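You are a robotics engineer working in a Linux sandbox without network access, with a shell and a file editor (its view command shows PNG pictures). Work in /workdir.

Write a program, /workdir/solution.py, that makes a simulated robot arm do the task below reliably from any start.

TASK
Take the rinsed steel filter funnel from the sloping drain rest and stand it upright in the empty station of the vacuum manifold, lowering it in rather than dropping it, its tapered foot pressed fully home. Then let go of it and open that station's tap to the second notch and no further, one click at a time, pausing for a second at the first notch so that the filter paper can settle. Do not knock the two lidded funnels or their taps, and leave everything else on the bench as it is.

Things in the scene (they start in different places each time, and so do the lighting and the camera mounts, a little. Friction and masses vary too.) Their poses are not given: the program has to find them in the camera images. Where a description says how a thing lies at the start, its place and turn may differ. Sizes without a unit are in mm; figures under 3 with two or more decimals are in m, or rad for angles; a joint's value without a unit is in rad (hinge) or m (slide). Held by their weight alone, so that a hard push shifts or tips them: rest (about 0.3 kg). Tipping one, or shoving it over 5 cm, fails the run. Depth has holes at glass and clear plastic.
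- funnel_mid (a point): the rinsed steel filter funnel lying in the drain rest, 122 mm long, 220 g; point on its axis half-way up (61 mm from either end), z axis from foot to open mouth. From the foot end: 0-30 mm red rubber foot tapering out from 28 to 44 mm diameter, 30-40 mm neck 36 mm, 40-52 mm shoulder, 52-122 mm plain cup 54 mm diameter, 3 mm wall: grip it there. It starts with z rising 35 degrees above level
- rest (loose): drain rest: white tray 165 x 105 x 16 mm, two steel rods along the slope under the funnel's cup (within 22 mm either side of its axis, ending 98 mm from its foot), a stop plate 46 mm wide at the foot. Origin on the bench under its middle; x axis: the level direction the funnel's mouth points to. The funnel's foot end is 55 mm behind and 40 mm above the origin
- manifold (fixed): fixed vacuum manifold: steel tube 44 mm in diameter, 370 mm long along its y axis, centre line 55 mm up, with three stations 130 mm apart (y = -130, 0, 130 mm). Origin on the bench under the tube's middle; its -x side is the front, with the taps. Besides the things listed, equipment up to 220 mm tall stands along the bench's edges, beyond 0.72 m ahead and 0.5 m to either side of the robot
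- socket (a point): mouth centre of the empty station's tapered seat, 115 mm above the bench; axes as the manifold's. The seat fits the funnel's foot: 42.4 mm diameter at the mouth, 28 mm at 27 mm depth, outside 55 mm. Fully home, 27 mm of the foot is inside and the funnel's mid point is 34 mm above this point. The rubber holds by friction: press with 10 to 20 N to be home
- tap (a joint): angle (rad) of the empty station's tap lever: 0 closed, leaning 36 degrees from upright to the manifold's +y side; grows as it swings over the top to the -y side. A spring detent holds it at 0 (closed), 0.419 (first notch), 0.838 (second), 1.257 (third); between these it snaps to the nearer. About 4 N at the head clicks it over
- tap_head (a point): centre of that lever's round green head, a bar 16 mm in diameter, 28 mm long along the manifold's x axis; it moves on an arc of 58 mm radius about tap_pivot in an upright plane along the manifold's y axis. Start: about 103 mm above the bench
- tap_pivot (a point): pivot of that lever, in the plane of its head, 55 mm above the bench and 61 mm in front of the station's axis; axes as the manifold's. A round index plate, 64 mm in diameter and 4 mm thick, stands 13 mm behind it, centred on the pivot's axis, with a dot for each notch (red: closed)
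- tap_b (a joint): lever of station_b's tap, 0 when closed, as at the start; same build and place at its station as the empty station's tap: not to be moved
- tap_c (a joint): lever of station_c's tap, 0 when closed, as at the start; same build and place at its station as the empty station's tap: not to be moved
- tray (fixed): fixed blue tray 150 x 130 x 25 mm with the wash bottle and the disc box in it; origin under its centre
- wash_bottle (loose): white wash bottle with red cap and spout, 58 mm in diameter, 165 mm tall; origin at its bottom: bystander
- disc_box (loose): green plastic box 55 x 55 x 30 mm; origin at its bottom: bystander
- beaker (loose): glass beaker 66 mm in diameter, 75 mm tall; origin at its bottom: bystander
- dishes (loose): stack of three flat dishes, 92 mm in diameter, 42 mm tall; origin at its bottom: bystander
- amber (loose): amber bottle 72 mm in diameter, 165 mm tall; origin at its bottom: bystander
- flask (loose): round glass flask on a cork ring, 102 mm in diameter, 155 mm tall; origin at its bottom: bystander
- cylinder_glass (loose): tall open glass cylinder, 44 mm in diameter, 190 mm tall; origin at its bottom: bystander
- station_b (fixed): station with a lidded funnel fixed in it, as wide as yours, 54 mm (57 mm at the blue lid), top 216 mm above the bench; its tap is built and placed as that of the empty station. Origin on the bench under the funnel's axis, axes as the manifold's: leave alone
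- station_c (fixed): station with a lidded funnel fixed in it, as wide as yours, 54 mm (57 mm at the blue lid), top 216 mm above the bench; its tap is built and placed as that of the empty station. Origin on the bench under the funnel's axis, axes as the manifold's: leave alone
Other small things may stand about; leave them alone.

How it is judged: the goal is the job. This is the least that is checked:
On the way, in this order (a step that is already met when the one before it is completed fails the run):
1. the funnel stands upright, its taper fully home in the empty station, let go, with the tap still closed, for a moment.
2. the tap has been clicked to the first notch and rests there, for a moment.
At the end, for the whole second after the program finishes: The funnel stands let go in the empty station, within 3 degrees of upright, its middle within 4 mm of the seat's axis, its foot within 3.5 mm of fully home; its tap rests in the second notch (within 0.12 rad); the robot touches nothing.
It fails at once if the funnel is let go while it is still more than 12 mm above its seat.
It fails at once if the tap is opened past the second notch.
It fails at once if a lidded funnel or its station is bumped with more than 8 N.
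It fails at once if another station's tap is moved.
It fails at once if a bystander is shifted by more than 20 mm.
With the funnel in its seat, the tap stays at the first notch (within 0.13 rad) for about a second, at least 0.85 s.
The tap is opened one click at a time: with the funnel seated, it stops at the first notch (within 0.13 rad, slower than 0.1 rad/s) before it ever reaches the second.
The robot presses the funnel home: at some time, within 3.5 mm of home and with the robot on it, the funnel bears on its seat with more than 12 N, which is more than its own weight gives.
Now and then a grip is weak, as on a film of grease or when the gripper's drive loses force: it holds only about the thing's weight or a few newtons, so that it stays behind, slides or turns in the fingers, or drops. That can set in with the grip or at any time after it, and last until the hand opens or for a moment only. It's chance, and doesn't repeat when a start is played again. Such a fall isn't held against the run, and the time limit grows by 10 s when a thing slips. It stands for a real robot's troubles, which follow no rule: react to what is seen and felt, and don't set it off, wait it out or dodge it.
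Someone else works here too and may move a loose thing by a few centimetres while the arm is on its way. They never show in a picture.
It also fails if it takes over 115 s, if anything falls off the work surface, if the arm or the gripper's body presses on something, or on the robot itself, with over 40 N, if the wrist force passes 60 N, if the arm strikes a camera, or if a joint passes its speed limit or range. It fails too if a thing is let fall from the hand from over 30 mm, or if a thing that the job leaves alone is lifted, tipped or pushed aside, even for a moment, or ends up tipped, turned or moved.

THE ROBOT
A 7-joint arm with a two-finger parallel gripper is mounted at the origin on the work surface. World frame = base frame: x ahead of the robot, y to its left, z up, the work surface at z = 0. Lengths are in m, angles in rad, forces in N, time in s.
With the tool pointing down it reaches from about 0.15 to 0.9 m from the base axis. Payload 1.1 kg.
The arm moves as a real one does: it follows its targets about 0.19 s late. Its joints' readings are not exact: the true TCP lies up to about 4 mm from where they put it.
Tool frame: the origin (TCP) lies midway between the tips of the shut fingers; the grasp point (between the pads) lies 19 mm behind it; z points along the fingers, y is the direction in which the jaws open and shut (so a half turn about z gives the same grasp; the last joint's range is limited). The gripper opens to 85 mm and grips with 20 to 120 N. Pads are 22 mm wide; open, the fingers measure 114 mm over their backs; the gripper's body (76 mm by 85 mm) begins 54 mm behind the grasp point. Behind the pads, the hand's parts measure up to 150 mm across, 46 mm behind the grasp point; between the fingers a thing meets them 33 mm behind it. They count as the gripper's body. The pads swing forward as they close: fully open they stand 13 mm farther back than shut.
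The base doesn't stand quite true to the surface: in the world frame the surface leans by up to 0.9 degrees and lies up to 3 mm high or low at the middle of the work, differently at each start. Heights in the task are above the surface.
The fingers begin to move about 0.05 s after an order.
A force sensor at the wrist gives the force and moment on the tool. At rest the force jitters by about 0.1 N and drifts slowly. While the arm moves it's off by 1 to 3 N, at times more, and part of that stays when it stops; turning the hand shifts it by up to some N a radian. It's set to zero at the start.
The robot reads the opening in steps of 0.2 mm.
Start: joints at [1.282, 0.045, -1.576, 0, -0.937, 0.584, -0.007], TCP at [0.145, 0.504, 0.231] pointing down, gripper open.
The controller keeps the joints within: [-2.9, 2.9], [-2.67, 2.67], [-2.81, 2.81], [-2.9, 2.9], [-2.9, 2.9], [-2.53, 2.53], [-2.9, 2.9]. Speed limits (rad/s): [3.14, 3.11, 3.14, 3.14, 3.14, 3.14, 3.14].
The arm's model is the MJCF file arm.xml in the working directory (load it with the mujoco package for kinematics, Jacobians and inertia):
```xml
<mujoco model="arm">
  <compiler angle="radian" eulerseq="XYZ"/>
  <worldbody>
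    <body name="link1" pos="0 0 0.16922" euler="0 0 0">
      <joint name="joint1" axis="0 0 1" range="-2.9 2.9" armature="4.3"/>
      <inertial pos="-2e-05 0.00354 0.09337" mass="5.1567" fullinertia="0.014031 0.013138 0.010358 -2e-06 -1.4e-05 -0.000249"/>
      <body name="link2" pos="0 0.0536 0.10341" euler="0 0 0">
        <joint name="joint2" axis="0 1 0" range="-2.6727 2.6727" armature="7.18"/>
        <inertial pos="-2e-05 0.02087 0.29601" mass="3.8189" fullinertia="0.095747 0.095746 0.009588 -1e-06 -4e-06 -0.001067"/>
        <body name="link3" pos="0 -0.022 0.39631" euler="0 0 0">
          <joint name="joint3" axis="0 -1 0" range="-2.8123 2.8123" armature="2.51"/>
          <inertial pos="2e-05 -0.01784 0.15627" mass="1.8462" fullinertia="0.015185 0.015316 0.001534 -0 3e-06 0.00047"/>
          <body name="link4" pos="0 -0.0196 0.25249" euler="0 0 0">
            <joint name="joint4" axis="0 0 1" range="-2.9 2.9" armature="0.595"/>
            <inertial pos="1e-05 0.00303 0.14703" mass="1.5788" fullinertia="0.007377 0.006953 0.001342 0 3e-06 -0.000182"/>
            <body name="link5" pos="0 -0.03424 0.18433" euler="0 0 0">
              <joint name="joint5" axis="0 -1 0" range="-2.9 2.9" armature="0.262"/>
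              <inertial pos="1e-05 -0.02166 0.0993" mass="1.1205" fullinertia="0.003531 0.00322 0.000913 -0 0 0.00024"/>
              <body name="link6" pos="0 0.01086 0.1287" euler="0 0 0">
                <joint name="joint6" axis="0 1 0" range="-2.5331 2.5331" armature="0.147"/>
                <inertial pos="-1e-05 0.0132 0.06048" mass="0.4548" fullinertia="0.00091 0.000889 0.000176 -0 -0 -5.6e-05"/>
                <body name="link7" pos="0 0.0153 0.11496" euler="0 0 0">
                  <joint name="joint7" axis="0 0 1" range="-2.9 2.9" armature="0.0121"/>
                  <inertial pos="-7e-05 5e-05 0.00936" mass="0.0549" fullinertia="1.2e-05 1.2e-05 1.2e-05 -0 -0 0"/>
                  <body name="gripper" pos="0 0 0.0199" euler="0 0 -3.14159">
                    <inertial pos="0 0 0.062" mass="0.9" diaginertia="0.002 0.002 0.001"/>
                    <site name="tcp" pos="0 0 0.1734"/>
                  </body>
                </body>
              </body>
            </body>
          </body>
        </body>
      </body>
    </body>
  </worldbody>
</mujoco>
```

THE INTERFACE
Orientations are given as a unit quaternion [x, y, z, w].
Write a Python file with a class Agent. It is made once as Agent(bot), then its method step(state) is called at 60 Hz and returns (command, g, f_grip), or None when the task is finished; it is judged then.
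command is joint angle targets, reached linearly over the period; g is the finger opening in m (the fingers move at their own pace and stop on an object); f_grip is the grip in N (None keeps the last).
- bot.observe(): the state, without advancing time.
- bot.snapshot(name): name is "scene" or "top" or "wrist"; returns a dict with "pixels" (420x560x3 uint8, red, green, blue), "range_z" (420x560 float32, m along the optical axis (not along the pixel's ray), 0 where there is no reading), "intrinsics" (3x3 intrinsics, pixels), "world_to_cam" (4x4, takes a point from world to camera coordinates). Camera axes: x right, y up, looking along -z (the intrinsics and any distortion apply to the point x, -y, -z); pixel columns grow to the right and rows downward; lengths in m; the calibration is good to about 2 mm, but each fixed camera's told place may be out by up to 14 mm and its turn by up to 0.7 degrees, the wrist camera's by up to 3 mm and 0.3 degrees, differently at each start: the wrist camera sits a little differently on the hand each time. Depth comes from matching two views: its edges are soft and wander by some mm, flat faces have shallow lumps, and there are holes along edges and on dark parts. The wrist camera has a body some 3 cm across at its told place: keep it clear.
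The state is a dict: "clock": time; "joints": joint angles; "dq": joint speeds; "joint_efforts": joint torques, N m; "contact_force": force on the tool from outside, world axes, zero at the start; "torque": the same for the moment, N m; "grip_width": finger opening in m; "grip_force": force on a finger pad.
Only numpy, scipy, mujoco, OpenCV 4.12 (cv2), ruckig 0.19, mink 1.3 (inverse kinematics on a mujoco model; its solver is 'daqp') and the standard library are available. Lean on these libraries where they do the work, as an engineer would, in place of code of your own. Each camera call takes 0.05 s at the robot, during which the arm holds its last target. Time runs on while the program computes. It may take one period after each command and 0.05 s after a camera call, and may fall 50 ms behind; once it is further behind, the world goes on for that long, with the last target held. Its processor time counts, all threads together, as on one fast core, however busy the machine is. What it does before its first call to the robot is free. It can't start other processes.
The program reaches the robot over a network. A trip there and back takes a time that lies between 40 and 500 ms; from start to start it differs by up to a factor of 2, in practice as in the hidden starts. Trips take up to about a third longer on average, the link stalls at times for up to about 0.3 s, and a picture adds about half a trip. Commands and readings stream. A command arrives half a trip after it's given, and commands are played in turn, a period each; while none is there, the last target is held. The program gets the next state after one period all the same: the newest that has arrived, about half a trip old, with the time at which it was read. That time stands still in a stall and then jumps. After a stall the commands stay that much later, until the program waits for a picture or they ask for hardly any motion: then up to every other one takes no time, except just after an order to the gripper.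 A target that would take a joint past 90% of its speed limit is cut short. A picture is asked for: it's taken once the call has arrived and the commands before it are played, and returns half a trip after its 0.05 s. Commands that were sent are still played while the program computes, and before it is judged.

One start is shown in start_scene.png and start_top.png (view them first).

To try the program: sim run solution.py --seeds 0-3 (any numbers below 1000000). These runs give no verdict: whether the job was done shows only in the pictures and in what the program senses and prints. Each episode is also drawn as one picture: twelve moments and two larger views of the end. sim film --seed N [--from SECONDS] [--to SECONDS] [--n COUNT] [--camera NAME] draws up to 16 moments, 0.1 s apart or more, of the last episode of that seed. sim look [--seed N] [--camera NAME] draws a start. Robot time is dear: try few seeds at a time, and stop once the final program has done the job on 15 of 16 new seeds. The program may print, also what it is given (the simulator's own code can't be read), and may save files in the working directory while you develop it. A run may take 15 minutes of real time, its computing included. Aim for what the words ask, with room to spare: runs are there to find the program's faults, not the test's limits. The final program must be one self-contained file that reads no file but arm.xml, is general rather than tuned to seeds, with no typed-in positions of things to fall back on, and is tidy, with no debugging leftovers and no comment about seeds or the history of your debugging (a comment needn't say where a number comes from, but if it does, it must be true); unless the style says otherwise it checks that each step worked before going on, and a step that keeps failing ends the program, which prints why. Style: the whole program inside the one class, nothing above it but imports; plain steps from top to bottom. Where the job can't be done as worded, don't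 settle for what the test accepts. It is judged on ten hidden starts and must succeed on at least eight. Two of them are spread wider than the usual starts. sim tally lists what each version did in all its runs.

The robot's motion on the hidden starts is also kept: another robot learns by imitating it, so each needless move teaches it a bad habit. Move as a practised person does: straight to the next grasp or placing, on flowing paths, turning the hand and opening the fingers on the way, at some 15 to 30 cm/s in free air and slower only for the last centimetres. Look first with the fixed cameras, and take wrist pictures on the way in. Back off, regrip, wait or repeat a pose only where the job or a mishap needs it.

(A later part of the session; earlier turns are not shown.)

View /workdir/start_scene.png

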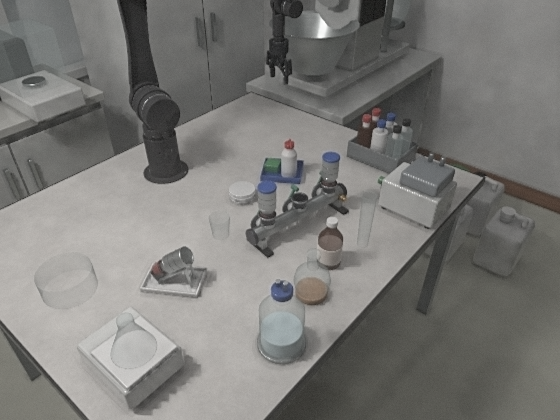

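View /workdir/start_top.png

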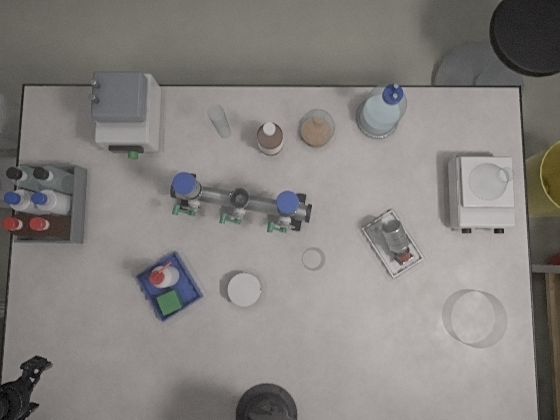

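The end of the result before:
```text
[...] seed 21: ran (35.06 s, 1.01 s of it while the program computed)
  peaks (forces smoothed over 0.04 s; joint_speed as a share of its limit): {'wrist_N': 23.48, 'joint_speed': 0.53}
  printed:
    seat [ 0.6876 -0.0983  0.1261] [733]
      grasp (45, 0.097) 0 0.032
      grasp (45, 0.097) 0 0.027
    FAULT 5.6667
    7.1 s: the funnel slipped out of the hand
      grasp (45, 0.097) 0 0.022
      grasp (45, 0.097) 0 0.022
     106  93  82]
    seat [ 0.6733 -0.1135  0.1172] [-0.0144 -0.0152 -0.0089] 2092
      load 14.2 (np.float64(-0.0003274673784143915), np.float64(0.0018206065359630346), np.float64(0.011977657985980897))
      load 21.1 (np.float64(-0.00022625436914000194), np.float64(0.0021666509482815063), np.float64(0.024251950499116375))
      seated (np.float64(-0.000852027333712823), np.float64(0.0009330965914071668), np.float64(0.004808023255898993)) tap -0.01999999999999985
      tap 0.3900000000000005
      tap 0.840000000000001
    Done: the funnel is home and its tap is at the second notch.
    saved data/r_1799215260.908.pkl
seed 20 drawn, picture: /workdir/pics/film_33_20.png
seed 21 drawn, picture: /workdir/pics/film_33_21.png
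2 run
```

View /workdir/pics/film_31_19.png

```bash
cd /workdir; cat solution.py
```

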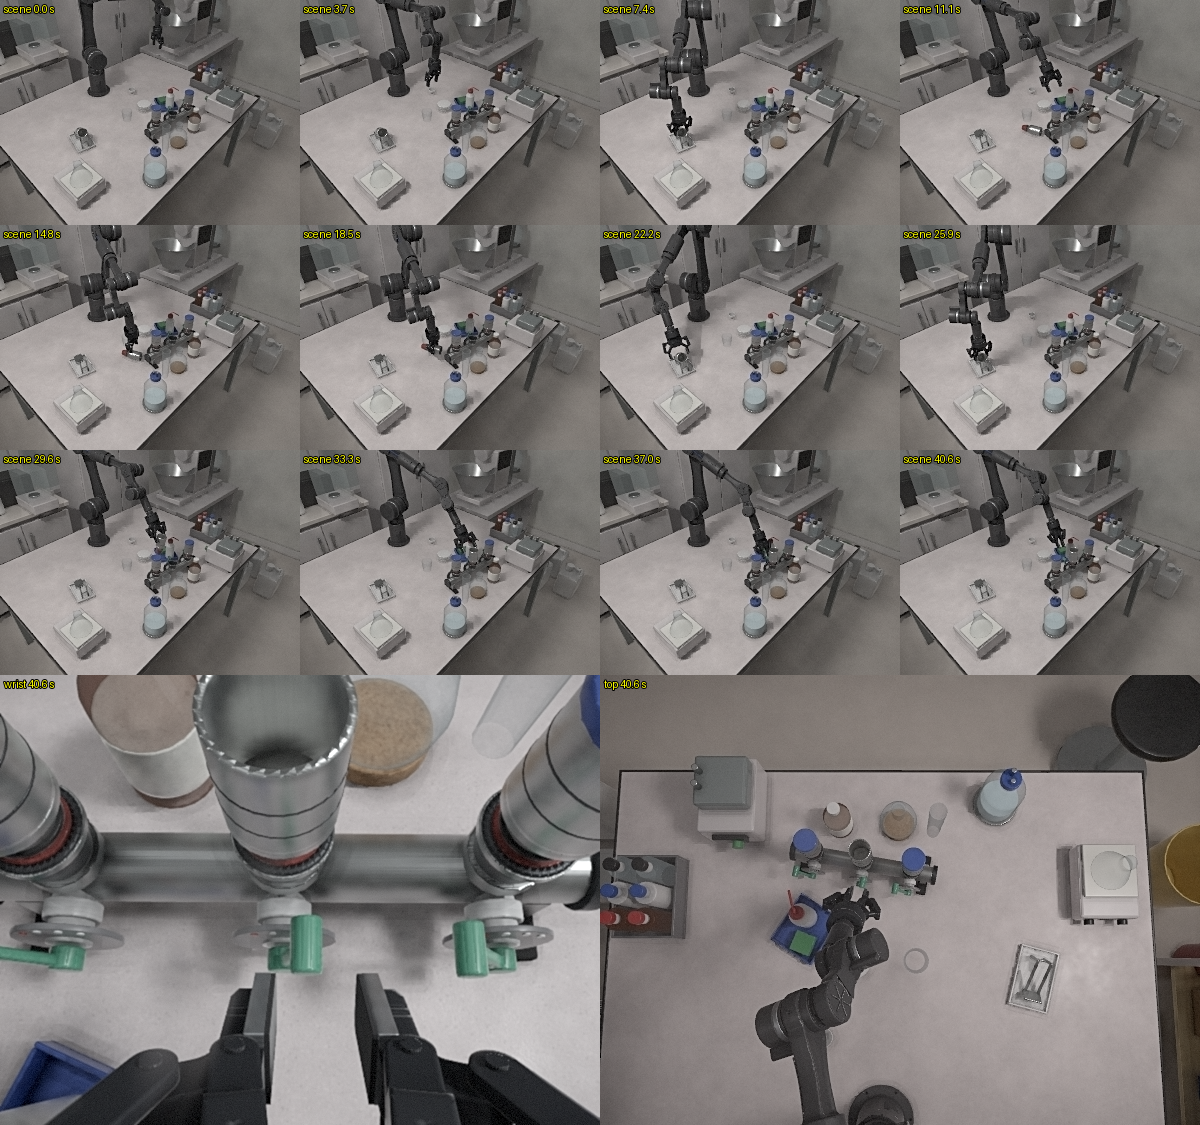

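```text
import cv2
import mink
import mujoco
import numpy as np
import ruckig
from scipy.interpolate import BSpline, CubicSpline
from scipy.optimize import least_squares
from scipy.spatial.transform import Rotation


class Agent:
    """Seats the filter funnel in the manifold's empty station and opens its tap by two clicks.

    The job is the generator `job`; each `yield` in it or below it is one control period.
    A funnel's pose is the pair (foot, axis). `seat` is the pose of the empty station's mouth.
    """

    class Failed(Exception):
        """A step kept failing."""

    DT = 1 / 60
    UP = np.array([0.0, 0.0, 1.0])

    # Outlines of round things as (place along the axis, radius), with the solid on the right.
    FUNNEL = np.array([[0, 0], [0, 14], [30, 22], [30, 18], [40, 18], [52, 27], [122, 27],
                       [122, 24], [60, 24], [60, 0]]) / 1000
    SOCKET = np.array([[-27, 20], [0, 27.5], [0, 21.2], [-31, 13], [-31, 0]]) / 1000
    LIDDED = np.array([[30, 27], [95, 27], [95, 28.5], [101, 28.5], [101, 0]]) / 1000
    TUBE = np.array([[-300, 22], [300, 22]]) / 1000

    PITCH = 0.130        # between stations
    HOME = 0.027         # depth of the foot in the seat
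    GRIP_AT = 0.097      # from the foot to where the hand's axis crosses the funnel's
    GRIP_DEPTH = 0.015   # from there on to the TCP
    NOTCH = 0.419        # tap angle per click
    OPEN = 0.085
    GRIP = 25.0
    PRESS = 16.5         # force wanted on the seat
    STIFFNESS = 4000.0   # of the arm against the seat, N/m

    # Balls (x, y, z, radius) in the tool frame that cover the open hand, camera and wrist.
    HAND = np.array([[0, 48, -22, 14], [0, -48, -22, 14], [0, 50, -50, 20], [0, -50, -50, 20],
                     [0, 52, -80, 24], [0, -52, -80, 24], [0, 0, -110, 46], [0, 0, -165, 46],
                     [80, -6, -143, 22], [0, 0, -235, 55], [0, 0, -310, 70]]) / 1000

    def __init__(self, bot):
        self.bot = bot
        model = mujoco.MjModel.from_xml_path("arm.xml")
        self.arm = mink.Configuration(model)
        self.reach = mink.FrameTask("tcp", "site", position_cost=1.0, orientation_cost=0.4)
        self.posture = mink.PostureTask(model, cost=0.002 * np.array([0, 0, 0, 1, 1, 1, 0]))
        self.posture.set_target(np.array([0, 0, 0, 0, -0.9, 0.2, 0]))
        self.limits = [mink.ConfigurationLimit(model, min_distance_from_limits=0.05)]
        self.state = bot.observe()
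        self.q = np.array(self.state["joints"])
        self.start = self.fk(self.q)
        self.opening = self.OPEN
        self.script = self.job()

    def step(self, state):
        self.state = state
        try:
            next(self.script)
        except StopIteration:
            return None
        except self.Failed as why:
            print("Stopped:", why)
            return None
        return self.q, self.opening, self.GRIP

    # ---------------------------------------------------------------- the job

    def job(self):
        self.calibrate_wrist()
        top = self.look("top")
        self.find_manifold(top)
        self.funnel = self.spot_funnel(top) or self.spot_funnel(self.look("top"))
        if self.funnel is None:
            raise self.Failed("the funnel is not to be seen")
        self.in_rest = self.funnel
        self.map_bench(top)

        for _ in range(8):
            if self.holding() or (yield from self.pick()):
                if self.awkward_hold():
                    if (yield from self.put_back()):
                        continue
                elif ((self.in_seat() or (yield from self.carry()))
                      and (yield from self.press()) and (yield from self.let_go())):
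                    break
            yield from self.recover()
        else:
            raise self.Failed("the funnel could not be seated")

        yield from self.straddle_tap()
        first_click = yield from self.click_tap(1)
        yield from self.wait(2.0, until=lambda: self.state["clock"] > first_click + 0.3)
        yield from self.click_tap(2)
        yield from self.move(self.hand_above_tap(2 * self.NOTCH))
        print("Done: the funnel is home and its tap is at the second notch.")

    def pick(self):
        """Go to the funnel, look at it from close by and grip its cup."""
        if not self.around_funnel() and not (yield from self.approach()):
            return self.setback("the funnel is not where it was")
        grasp = self.choose_grasp()
        via = [] if self.around_funnel() else [grasp[:3, 3] - 0.06 * grasp[:3, 2]]
        self.free_force = self.force()
        opening, speed = self.opening, 0.04 if self.fallen() else 0.15
        if (yield from self.move(grasp, via, speed, stop=self.force_over(10))):
            self.opening = 0.0
            firm = yield from self.wait(1.8, until=lambda: self.state["grip_force"] > self.GRIP / 2)
            if firm and self.holding():
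                self.hold = self.transformed(np.linalg.inv(grasp), self.funnel)
                if self.fallen():
                    yield from self.draw_clear()
                return True
        self.opening = opening
        yield from self.wait(0.3)
        yield from self.move(self.backed_off(grasp))
        return self.setback("no firm grip on the funnel")

    def approach(self):
        """Bring the hand near the funnel and measure its pose with the wrist camera."""
        fallen, expected = self.fallen(), self.middle(self.funnel)
        if fallen:
            outward = self.unit(expected * [1, 1, 0])
            outlook = self.pose(self.facing(outward, 80), [*(expected - 0.06 * outward)[:2], 0.25])
        else:
            outlook = self.backed_off(self.choose_grasp())
        yield from self.travel(outlook, leave=0.0, arrive=0.0 if fallen else 0.05)
        view = self.look("wrist")
        seen = self.fit_funnel(view, self.guesses_near(self.funnel))
        if seen is None:
            return False
        self.funnel = seen
        if fallen:
            self.map_surroundings(view)
            self.opening = 0.066
            yield from self.travel(self.backed_off(self.choose_grasp()), leave=0.0, arrive=0.05)
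        elif not self.in_seat():
            self.in_rest = seen
        return True

    def carry(self):
        """Bring the funnel past a spot from which the seat shows, and on to just over its mouth."""
        x, y, up = self.seat[:3, :3].T
        side = np.sign((self.funnel[0] - self.seat[:3, 3]) @ y)
        first = (0.105, 0.07) if side in self.lidded else (0.075, 0.10)
        for (front, aside), lift in ((first, 0.1), ((0.15, 0.0), 0.0)):
            spot = self.seat[:3, 3] - front * x + aside * side * y + 0.13 * up
            outlook = self.pose(self.facing(x + self.unit(spot * [1, 1, 0]), 55), spot)
            if not (yield from self.travel(outlook, lift, 0.0, self.hold, stop=self.dropped)):
                return self.setback("the funnel slipped out of the hand")
            view = self.look("wrist")
            if not self.see_hold(view):
                return self.setback("the funnel is not in the hand")
            if self.awkward_hold():
                return self.setback("the funnel has turned too far in the fingers")
            if self.fit_manifold(view):
                break
        else:
            raise self.Failed("the empty seat is not to be seen")

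        x, _, up = self.seat[:3, :3].T
        hover = self.hand_over_seat(self.HOME + 0.012)
        over = hover[:3, 3] + 0.035 * up
        if (yield from self.move(hover, [over - 0.04 * x, over], turn=(0, 0.85), stop=self.dropped)):
            yield from self.wait(0.1)
            if self.see_hold(self.look("wrist")):
                return True
        return self.setback("the funnel slipped out of the hand")

    def press(self):
        """Lower the foot into the seat and lean on it until the wrist feels the wanted force."""
        up = self.seat[:3, 2]
        unloaded, gripped_at = self.force(), self.hold[0]
        if self.in_seat():
            unloaded = self.free_force
        too_hard = self.force_over(26, unloaded)
        push = self.hand_over_seat(-0.004)
        via = [] if self.in_seat() else [self.hand_over_seat(self.HOME + 0.005)[:3, 3]]
        for _ in range(5):
            yield from self.move(push, via, speed=0.04, turn=(0, 0.4) if via else (0, 1),
                                 stop=lambda: too_hard() or self.dropped())
            yield from self.wait(0.3)
            if not self.see_hold(self.look("wrist")):
                return self.setback("the funnel slipped out of the hand")
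            load = (self.force() - unloaded) @ up
            print('  load',load.round(1),self.seating())
            if not self.in_seat():
                return self.setback("the foot did not enter the seat")
            if load > self.PRESS - 2:
                return True
            if np.linalg.norm(self.hold[0] - gripped_at) > 0.005:
                break
            give = up * max((load - self.PRESS) / self.STIFFNESS, -0.003)
            push, via = self.shifted(self.fk(self.q), give), []
        return self.setback("the funnel slides in the fingers")

    def let_go(self):
        """Open, draw back to above the tap and see from there that the funnel stands home."""
        x, _, up = self.seat[:3, :3].T
        self.opening = self.OPEN
        yield from self.wait(0.15)
        clear = self.fk(self.q)[:3, 3] - 0.07 * x + 0.02 * up
        yield from self.move(self.hand_above_tap(0.0), [clear], turn=(0.3, 1))
        view = self.look("wrist")
        self.tap = self.see_tap(view)
        if self.see_in_seat(view):
            height, off_axis, tilt = self.seating()
            print('  seated',self.seating(),'tap',self.tap)
            if height < 0.003 and off_axis < 0.0035 and tilt < np.radians(2.7):
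                return True
        return self.setback("the funnel does not stand home")

    def recover(self):
        """After a setback, open the hand unless that would drop the funnel, and find it again."""
        if self.holding() and not self.in_seat():
            return
        self.opening = self.OPEN
        yield from self.wait(0.4)
        view = self.look("wrist")
        if self.see_in_seat(view):
            return
        seen = self.fit_funnel(view, self.guesses_near(self.in_rest))
        if seen is not None:
            self.funnel = seen
            if not self.fallen():
                return
        if not (self.watch("wrist") or self.watch("top")):
            yield from self.travel(self.start, leave=0.05, arrive=0.0)  # out of the camera's way
            if not (self.watch("top") or self.watch("top")):
                raise self.Failed("the funnel is lost from sight")

    def draw_clear(self):
        """Lift a fallen funnel a little, foot first if its mouth lies under something."""
        back = -0.04 * self.unit(self.funnel[1] * [1, 1, 0])
        steps = [0 * back, *Rotation.from_euler("z", [[0], [35], [-35]], degrees=True).apply(back)]
        poses = [self.shifted(self.fk(self.q), step + 0.03 * self.UP) for step in steps]
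        best = poses[np.minimum(self.clearance(poses, self.hold), 0.01).argmax()]
        yield from self.move(best, speed=0.06, stop=self.dropped)

    def put_back(self):
        """Lay the funnel in its rest, where it can be taken with a grip that suits the seat."""
        foot, axis = self.in_rest
        goal = self.hand_for(foot + 0.004 * axis + 0.003 * self.UP, axis, np.cross(axis, self.UP))
        if not (yield from self.travel(self.shifted(goal, 0.05 * self.UP), 0.1, 0.06, self.hold,
                                       stop=self.dropped)):
            return self.setback("the funnel slipped out of the hand")
        yield from self.move(goal, speed=0.04, stop=self.force_over(10))
        yield from self.wait(0.3)
        self.opening = self.OPEN
        yield from self.wait(0.3)
        yield from self.move(self.backed_off(goal))
        self.funnel = self.in_rest
        return True

    def straddle_tap(self):
        """Bring the fingers down on both sides of the lever's head, a little clear of it."""
        self.opening = 0.026
        for _ in range(3):
            if self.tap is not None and (yield from self.move(
                    self.hand_at_tap(self.tap), speed=0.12, stop=self.force_over(10))):
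                yield from self.wait(0.15)
                return
            yield from self.move(self.hand_above_tap(0.0))
            self.tap = self.see_tap(self.look("wrist"))
        raise self.Failed("the fingers do not find the tap's lever")

    def click_tap(self, notch):
        """Push the lever over to a notch; the other finger keeps it from flying past.

        Returns the time at which it was seen there.
        """
        angle = notch * self.NOTCH
        crest = self.hand_at_tap(angle - self.NOTCH / 2)[:3, 3] + 0.002 * self.UP
        for lead, via in ((0.0, [crest]), (0.04, []), (0.08, [])):
            yield from self.move(self.hand_at_tap(angle + lead), via, speed=0.04)
            yield from self.wait(0.25)
            self.tap = self.see_tap(self.look("wrist"))
            print('  tap',self.tap)
            if self.tap is not None and abs(self.tap - angle) < 0.09:
                return self.state["clock"]
        raise self.Failed(f"the tap does not click to notch {notch}")

    # ---------------------------------------------------------------- checks

    def setback(self, what):
        print(f"{self.state['clock']:.1f} s: {what}")
        return False

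    def holding(self):
        return self.opening == 0 and 0.048 < self.state["grip_width"] < 0.062

    def dropped(self):
        return not self.holding()

    def awkward_hold(self):
        """Whether the hand would have to lie almost level to stand the funnel upright."""
        return -self.hold[1][2] < np.cos(np.radians(68))

    def fallen(self):
        return self.funnel[1][2] < np.sin(np.radians(27))

    def force(self):
        return np.array(self.state["contact_force"])

    def force_over(self, limit, zero=None):
        """A test of whether the wrist's force has changed by more than `limit`."""
        zero = self.force() if zero is None else zero
        return lambda: np.linalg.norm(self.force() - zero) > limit

    def seating(self):
        """The funnel's height above home, its middle's distance from the seat's axis, its tilt."""
        foot, axis = self.transformed(np.linalg.inv(self.seat), self.funnel)
        return foot[2] + self.HOME, np.hypot(*(foot + 0.061 * axis)[:2]), np.arccos(min(axis[2], 1))

    def in_seat(self):
        height, off_axis, _ = self.seating()
        return abs(height) < 0.009 and off_axis < 0.012

    def around_funnel(self):
        """Whether the open fingers already stand on both sides of the funnel in the seat."""
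        hand = self.fk(self.q)
        offset = hand[:3, 3] - self.seat[:3, 3]
        return self.in_seat() and np.hypot(*offset[:2]) < 0.03

    # ---------------------------------------------------------------- hand poses
< truncated lines 330-509 >
...6))
        return best if covered(best, 0.004) > 0.0024 else None

    def guesses_near(self, funnel):
        foot, axis = funnel
        steps = np.linspace(-0.06, 0.06, 9)
        return [(foot + [dx, dy, 0], axis) for dx in steps for dy in steps]

    def spot_funnel(self, view):
        """Search a picture for the funnel, sloping or lying, starting from its red foot."""
        low = (view["height"] > 0.005) & (view["height"] < 0.11)
        for red in self.blobs(view, view["red"] & low, 10):
            middle = red + 0.016 * self.unit(red - view["eye"])
            axes = [np.array([np.cos(yaw) * np.cos(rise), np.sin(yaw) * np.cos(rise), np.sin(rise)])
                    for yaw in np.radians(np.arange(0, 360, 12)) for rise in np.radians([0, 35])]
            funnel = self.fit_funnel(view, [(middle - 0.015 * axis, axis) for axis in axes])
            if funnel is not None:
                return funnel
        return None

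    def see_hold(self, view):
        """Measure how the funnel sits between the pads, however it may have slid or turned."""
        guesses = []
        for slant in np.radians(np.arange(-15, 106, 15)):
            axis = np.array([np.sin(slant), 0, -np.cos(slant)])
            for slide in (-0.012, 0.0, 0.012, 0.024):
                foot = -self.GRIP_DEPTH * self.UP - (self.GRIP_AT + slide) * axis
                guesses.append(self.transformed(view["hand"], (foot, axis)))
        seen = self.fit_funnel(view, guesses) if self.holding() else None
        if seen is not None:
            self.funnel = seen
            self.hold = self.transformed(np.linalg.inv(view["hand"]), seen)
            print('  hold',(self.hold[0]+.097*self.hold[1]).round(4),np.degrees(np.arctan2(self.hold[1][0],-self.hold[1][2])).round(1),self.hold[1][1].round(3))
        return seen is not None

    def see_in_seat(self, view):
        up = self.seat[:3, 2]
        seen = self.fit_funnel(view, [(self.seat[:3, 3] - self.HOME * up, up)])
        if seen is not None:
            self.funnel = seen
        return seen is not None and self.in_seat()

    def watch(self, camera):
        """Find the fallen or shifted funnel, and watch it until it has stopped rolling."""
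        before = None
        for _ in range(10):
            seen = self.spot_funnel(self.look(camera))
            if seen is None:
                return False
            self.funnel = seen
            if before is not None and np.linalg.norm(self.middle(seen) - before) < 0.004:
                break
            before = self.middle(seen)
        return True

    def find_manifold(self, view):
        """Two blue lids give the row of stations; the empty one is where the tube runs on."""
        lids = self.blobs(view, view["blue"] & (abs(view["height"] - 0.216) < 0.015), 100)
        raised = view["points"][view["valid"] & (view["height"] > 0.04)]
        found = []
        for a, b in [(a, b) for a in lids for b in lids if b[1] > a[1]]:
            span = np.linalg.norm(b - a) / self.PITCH
            y = self.unit((b - a) * [1, 1, 0])
            for slot, lidded in ((0.5, (-1, 1)), (-1, (1, 2)), (2, (-2, -1))):
                if abs(span - (lidded[1] - lidded[0])) < 0.12:
                    mouth = a + slot * (b - a) - 0.101 * self.UP
                    near = raised[np.linalg.norm(raised - mouth, axis=1) < 0.085]
                    gap = self.manifold_gap(near, view["eye"], mouth, y, self.UP, ())
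                    seat = self.pose(np.c_[np.cross(y, self.UP), y, self.UP], mouth)
                    found.append(((gap < 0.006).sum(), seat, lidded))
        if not found:
            raise self.Failed("the manifold is not to be seen")
        _, self.seat, self.lidded = max(found, key=lambda f: f[0])
        print('seat',self.seat[:3,3].round(4),[int(f[0]) for f in found])

    def manifold_gap(self, points, eye, mouth, y, up, lidded):
        parts = [(mouth, up, self.SOCKET), (mouth - 0.060 * up, y, self.TUBE)]
        parts += [(mouth + n * self.PITCH * y, up, self.LIDDED) for n in lidded]
        return np.min([self.surface_gap(points, eye, *part) for part in parts], axis=0)

    def fit_manifold(self, view):
        """Refine the seat's pose on the socket, the tube and the lidded funnels."""
        eye, up = view["eye"], view["up"]
        mouth, row = self.seat[:3, 3], self.unit(np.cross(up, self.seat[:3, 0]))
        points = view["points"][view["valid"] & (view["height"] > 0.055)]
        points = self.thinned(points[abs((points - mouth) @ self.seat[:3, 0]) < 0.06], 4000)

        def placed(x):
            return mouth + x[:3], Rotation.from_rotvec(x[3] * up).apply(row)

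        def gap(x, p):
            return self.manifold_gap(p, eye, *placed(x), up, self.lidded)

        origin, y = placed(self.fit(gap, points, [1, 1, 1, 10], (0.03, 0.012, 0.005, 0.003)))
        close = view["valid"] & (np.linalg.norm(view["points"] - origin, axis=-1) < 0.04)
        on_socket = self.surface_gap(view["points"][close], eye, origin, up, self.SOCKET) < 0.002
        print('seat',origin.round(4),(origin-mouth).round(4),round(view["area"][close] @ on_socket*1e6))
        if view["area"][close] @ on_socket < 0.001:
            return False
        self.seat = self.pose(np.c_[np.cross(y, up), y, up], origin)
        self.obstacles += origin - mouth
        return True

    def see_tap(self, view):
        """The lever's angle that best explains the green points on its head's arc, or None."""
        points = view["points"][view["green"]]
        x, y, z = ((points - self.seat[:3, 3]) @ self.seat[:3, :3] + [0.061, 0, 0.060]).T
        head = (abs(x) < 0.016) & (abs(y) < 0.06) & (abs(np.hypot(y, z) - 0.060) < 0.010) & (z > 0)
        if head.sum() < 50:
            return None
        angles = np.arange(-0.2, 1.5, 0.01)
        lean = np.radians(36) - angles[:, None]
        off = np.hypot(y[head] - 0.058 * np.sin(lean), z[head] - 0.058 * np.cos(lean)) - 0.008
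        return angles[np.minimum(abs(off), 0.003).sum(1).argmin()]

    def tops(self, view, hole):
        """The tops of the things in a picture, one point per square centimetre.

        Holes in the depth, `hole` pixels wide or more, count as glass of the beaker's height.
        """
        depth, square = view["depth"], np.ones((3, 3), np.uint8)
        jump = cv2.dilate(depth, square) - cv2.erode(np.where(view["valid"], depth, 9), square)
        raised = view["valid"] & (view["height"] > 0.025)
        robot = raised & (view["height"] > 0.235)
        holes = ~view["valid"] & (cv2.dilate(robot.astype(np.uint8), square, iterations=8) == 0)
        holes = cv2.morphologyEx(holes.astype(np.uint8), cv2.MORPH_OPEN, np.ones((hole, hole)))
        rays = view["rays"][holes > 0]
        glass = view["eye"] + rays * (0.075 - view["eye"][2]) / rays[:, 2:]
        points = np.vstack([view["points"][raised & ~robot & (jump < 0.03)], glass])
        points = points[np.argsort(-points[:, 2])]
        cells = np.round(points[:, :2] / 0.01) @ [1000, 1]
        return points[np.unique(cells, return_index=True)[1]]

    def map_bench(self, view):
        """Obstacles all over the bench, without the robot, and with the rest as if empty."""
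        tops = self.tops(view, 2)
        tops = tops[(self.apart(tops, np.zeros(3)) > 0.15)
                    & (np.linalg.norm(tops - self.start[:3, 3], axis=1) > 0.08)]
        rest = self.apart(tops, self.middle(self.funnel)) < 0.08
        tops[rest, 2] = np.minimum(tops[rest, 2], 0.07)
        self.obstacles = tops

    def map_surroundings(self, view):
        """Renew the low obstacles around the fallen funnel from a close picture."""
        middle, (foot, axis) = self.middle(self.funnel), self.funnel
        new = self.tops(view, 5)
        along = np.clip((new - foot) @ axis, 0.02, 0.10)
        own = np.linalg.norm(new - foot - np.outer(along, axis), axis=1) < 0.038
        kept = (self.apart(self.obstacles, middle) > 0.1) | (self.obstacles[:, 2] > 0.14)
        self.obstacles = np.vstack([self.obstacles[kept], new[~own]])

    # ---------------------------------------------------------------- moving

    def fk(self, q):
        self.arm.update(q)
        return self.arm.get_transform_frame_to_world("tcp", "site").as_matrix()

    def ik(self, pose, q):
        self.arm.update(q)
        self.reach.set_target(mink.SE3.from_matrix(pose))
        for _ in range(3):
            change = mink.solve_ik(self.arm, [self.reach, self.posture], 1.0, "daqp",
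                                   damping=3e-4, limits=self.limits)
            self.arm.integrate_inplace(change, 1.0)
        return self.arm.q.copy()

    def joints_for(self, poses):
        """Joint angles for a run of poses from the present one, or None if the last is missed."""
        joints = [self.q]
        for pose in poses[1:]:
            joints.append(self.ik(pose, joints[-1]))
        miss = np.linalg.inv(poses[-1]) @ self.fk(joints[-1]) - np.eye(4)
        return joints if abs(miss[:3, 3]).max() < 0.002 and abs(miss).max() < 0.03 else None

    def route(self, goal, via=(), turn=(0, 1)):
        """Evenly spaced hand poses on a curve to `goal` that is drawn towards the `via` points.

        The hand swings round with the base, and makes the rest of its turn in the span `turn`.
        """
        start = self.fk(self.q)
        corners = np.array([start[:3, 3], *via, goal[:3, 3]])
        degree = min(3, len(corners) - 1)
        knots = np.r_[[0] * degree, np.linspace(0, 1, len(corners) - degree + 1), [1] * degree]
        curve = BSpline(knots, corners, degree)(np.linspace(0, 1, 200))
        arc = np.r_[0, np.cumsum(np.linalg.norm(np.diff(curve, axis=0), axis=1))]
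        angle = Rotation.from_matrix(start[:3, :3].T @ goal[:3, :3]).magnitude()
        length = max(arc[-1], 0.15 * angle, 1e-4)
        share = np.linspace(0, 1, int(length / 0.02) + 6)
        places = np.stack([np.interp(share * arc[-1], arc, c) for c in curve.T], axis=1)
        swing = Rotation.from_euler("z", np.arctan2(places[:, 1:2], places[:, :1]))
        ends = swing[[0, -1]].inv() * Rotation.from_matrix([start[:3, :3], goal[:3, :3]])
        twist = (ends[0].inv() * ends[1]).as_rotvec()
        if abs(self.q[6] + twist[2]) > 4:  # the short way round is beyond the last joint's range
            twist *= 1 - 2 * np.pi / np.linalg.norm(twist)
        t = np.clip((share - turn[0]) / (turn[1] - turn[0]), 0, 1)
        turns = swing * ends[0] * Rotation.from_rotvec(np.outer(t * t * (3 - 2 * t), twist))
        return np.array([self.pose(*both) for both in zip(turns.as_matrix(), places)]), length

    def clearance(self, poses, load=None):
        """For each hand pose, the room between the obstacles and the hand with its load."""
        balls = self.HAND.copy()
        fingers = abs(balls[:, 1]) > 0.04
        balls[fingers, 1] -= np.sign(balls[fingers, 1]) * (self.OPEN - max(self.opening, 0.054)) / 2
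        if load is not None:
            balls = np.vstack([balls] + [np.r_[load[0] + s * load[1], 0.027] for s in (0.02, 0.06, 0.1)])
        room = []
        for pose in poses:
            centres = balls[:, :3] @ pose[:3, :3].T + pose[:3, 3]
            near = self.obstacles[self.apart(self.obstacles, pose[:3, 3]) < 0.35]
            offset = centres[:, None] - near
            offset[..., 2] = np.maximum(offset[..., 2], 0)
            nearest = np.linalg.norm(offset, axis=-1).min(1, initial=1.0)
            room.append((np.minimum(nearest, centres[:, 2]) - balls[:, 3]).min())
        return np.array(room)

    def travel(self, goal, leave, arrive, load=None, stop=None):
        a, b = self.fk(self.q)[:3, 3], goal[:3, 3]
        for arch in (0.0, 0.04, 0.08, 0.13, 0.2):
            middle = (a + b) / 2
            middle[:2] *= max(1, 0.9 * min(np.hypot(*a[:2]), np.hypot(*b[:2])) / np.hypot(*middle[:2]))
            middle[2] = max(a[2], b[2]) + arch
            via = [middle]
            if leave + arch > 0:
                via.insert(0, a + (leave + arch) * self.UP)
            if arrive + arch > 0:
                via.append(b + (arrive + arch) * self.UP)
            poses, length = self.route(goal, via, (0.1 if load else 0, 0.95))
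            room = self.clearance(poses, load)
            gone = np.linspace(0, length, len(room))
            wanted = np.minimum(room[0] + 0.4 * gone, room[-1] + 0.4 * gone[::-1]) - 0.025
            print(' arch',arch,(room*1000).astype(int)[::2])
            if (room > np.minimum(wanted, 0.04)).all():
                break
        return (yield from self.follow(poses, length, 0.28, stop))

    def move(self, goal, via=(), speed=0.25, turn=(0, 1), stop=None):
        return (yield from self.follow(*self.route(goal, via, turn), speed, stop))

    def follow(self, poses, length, speed, stop):
        """Run smoothly through the poses. If `stop()` comes true, brake and return False."""
        joints = self.joints_for(poses)
        if joints is None:
            raise self.Failed("the arm cannot reach along its path")
        gone = np.linspace(0, length, len(poses))
        path = CubicSpline(gone, joints)
        if length>.05: print(' move',round(length,3),joints[-1].round(2),abs(path(gone,1)).max().round(1))
        timer, now, then = ruckig.Ruckig(1, self.DT), ruckig.InputParameter(1), ruckig.OutputParameter(1)
        now.target_position = [length]
        now.max_velocity = [min(speed, 1.8 / max(abs(path(gone, 1)).max(), 1e-6))]
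        now.max_acceleration, now.max_jerk = [0.7], [5.0]
        result, stopped = ruckig.Result.Working, False
        while result == ruckig.Result.Working:
            if stop is not None and not stopped and stop():
                stopped = True
                now.control_interface = ruckig.ControlInterface.Velocity
            result = timer.update(now, then)
            then.pass_to_input(now)
            self.q = path(min(then.new_position[0], length))
            yield
        return not stopped

    def wait(self, seconds, until=lambda: False):
        """Hold still, at most until `until()` comes true; return whether it did."""
        for _ in range(round(seconds / self.DT)):
            if until():
                return True
            yield
        return False

    # ---------------------------------------------------------------- geometry

    @staticmethod
    def unit(vector):
        return vector / np.linalg.norm(vector)

    @staticmethod
    def pose(rotation, place):
        return np.vstack([np.c_[rotation, place], [0, 0, 0, 1]])

    def shifted(self, pose, shift):
        return self.pose(pose[:3, :3], pose[:3, 3] + shift)

    @staticmethod
    def apart(points, place):
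        """Distances as seen from above."""
        return np.hypot(*(points - place)[:, :2].T)

    @staticmethod
    def middle(funnel):
        return funnel[0] + 0.061 * funnel[1]

    @staticmethod
    def transformed(pose, funnel):
        return pose[:3, :3] @ funnel[0] + pose[:3, 3], pose[:3, :3] @ funnel[1]
```

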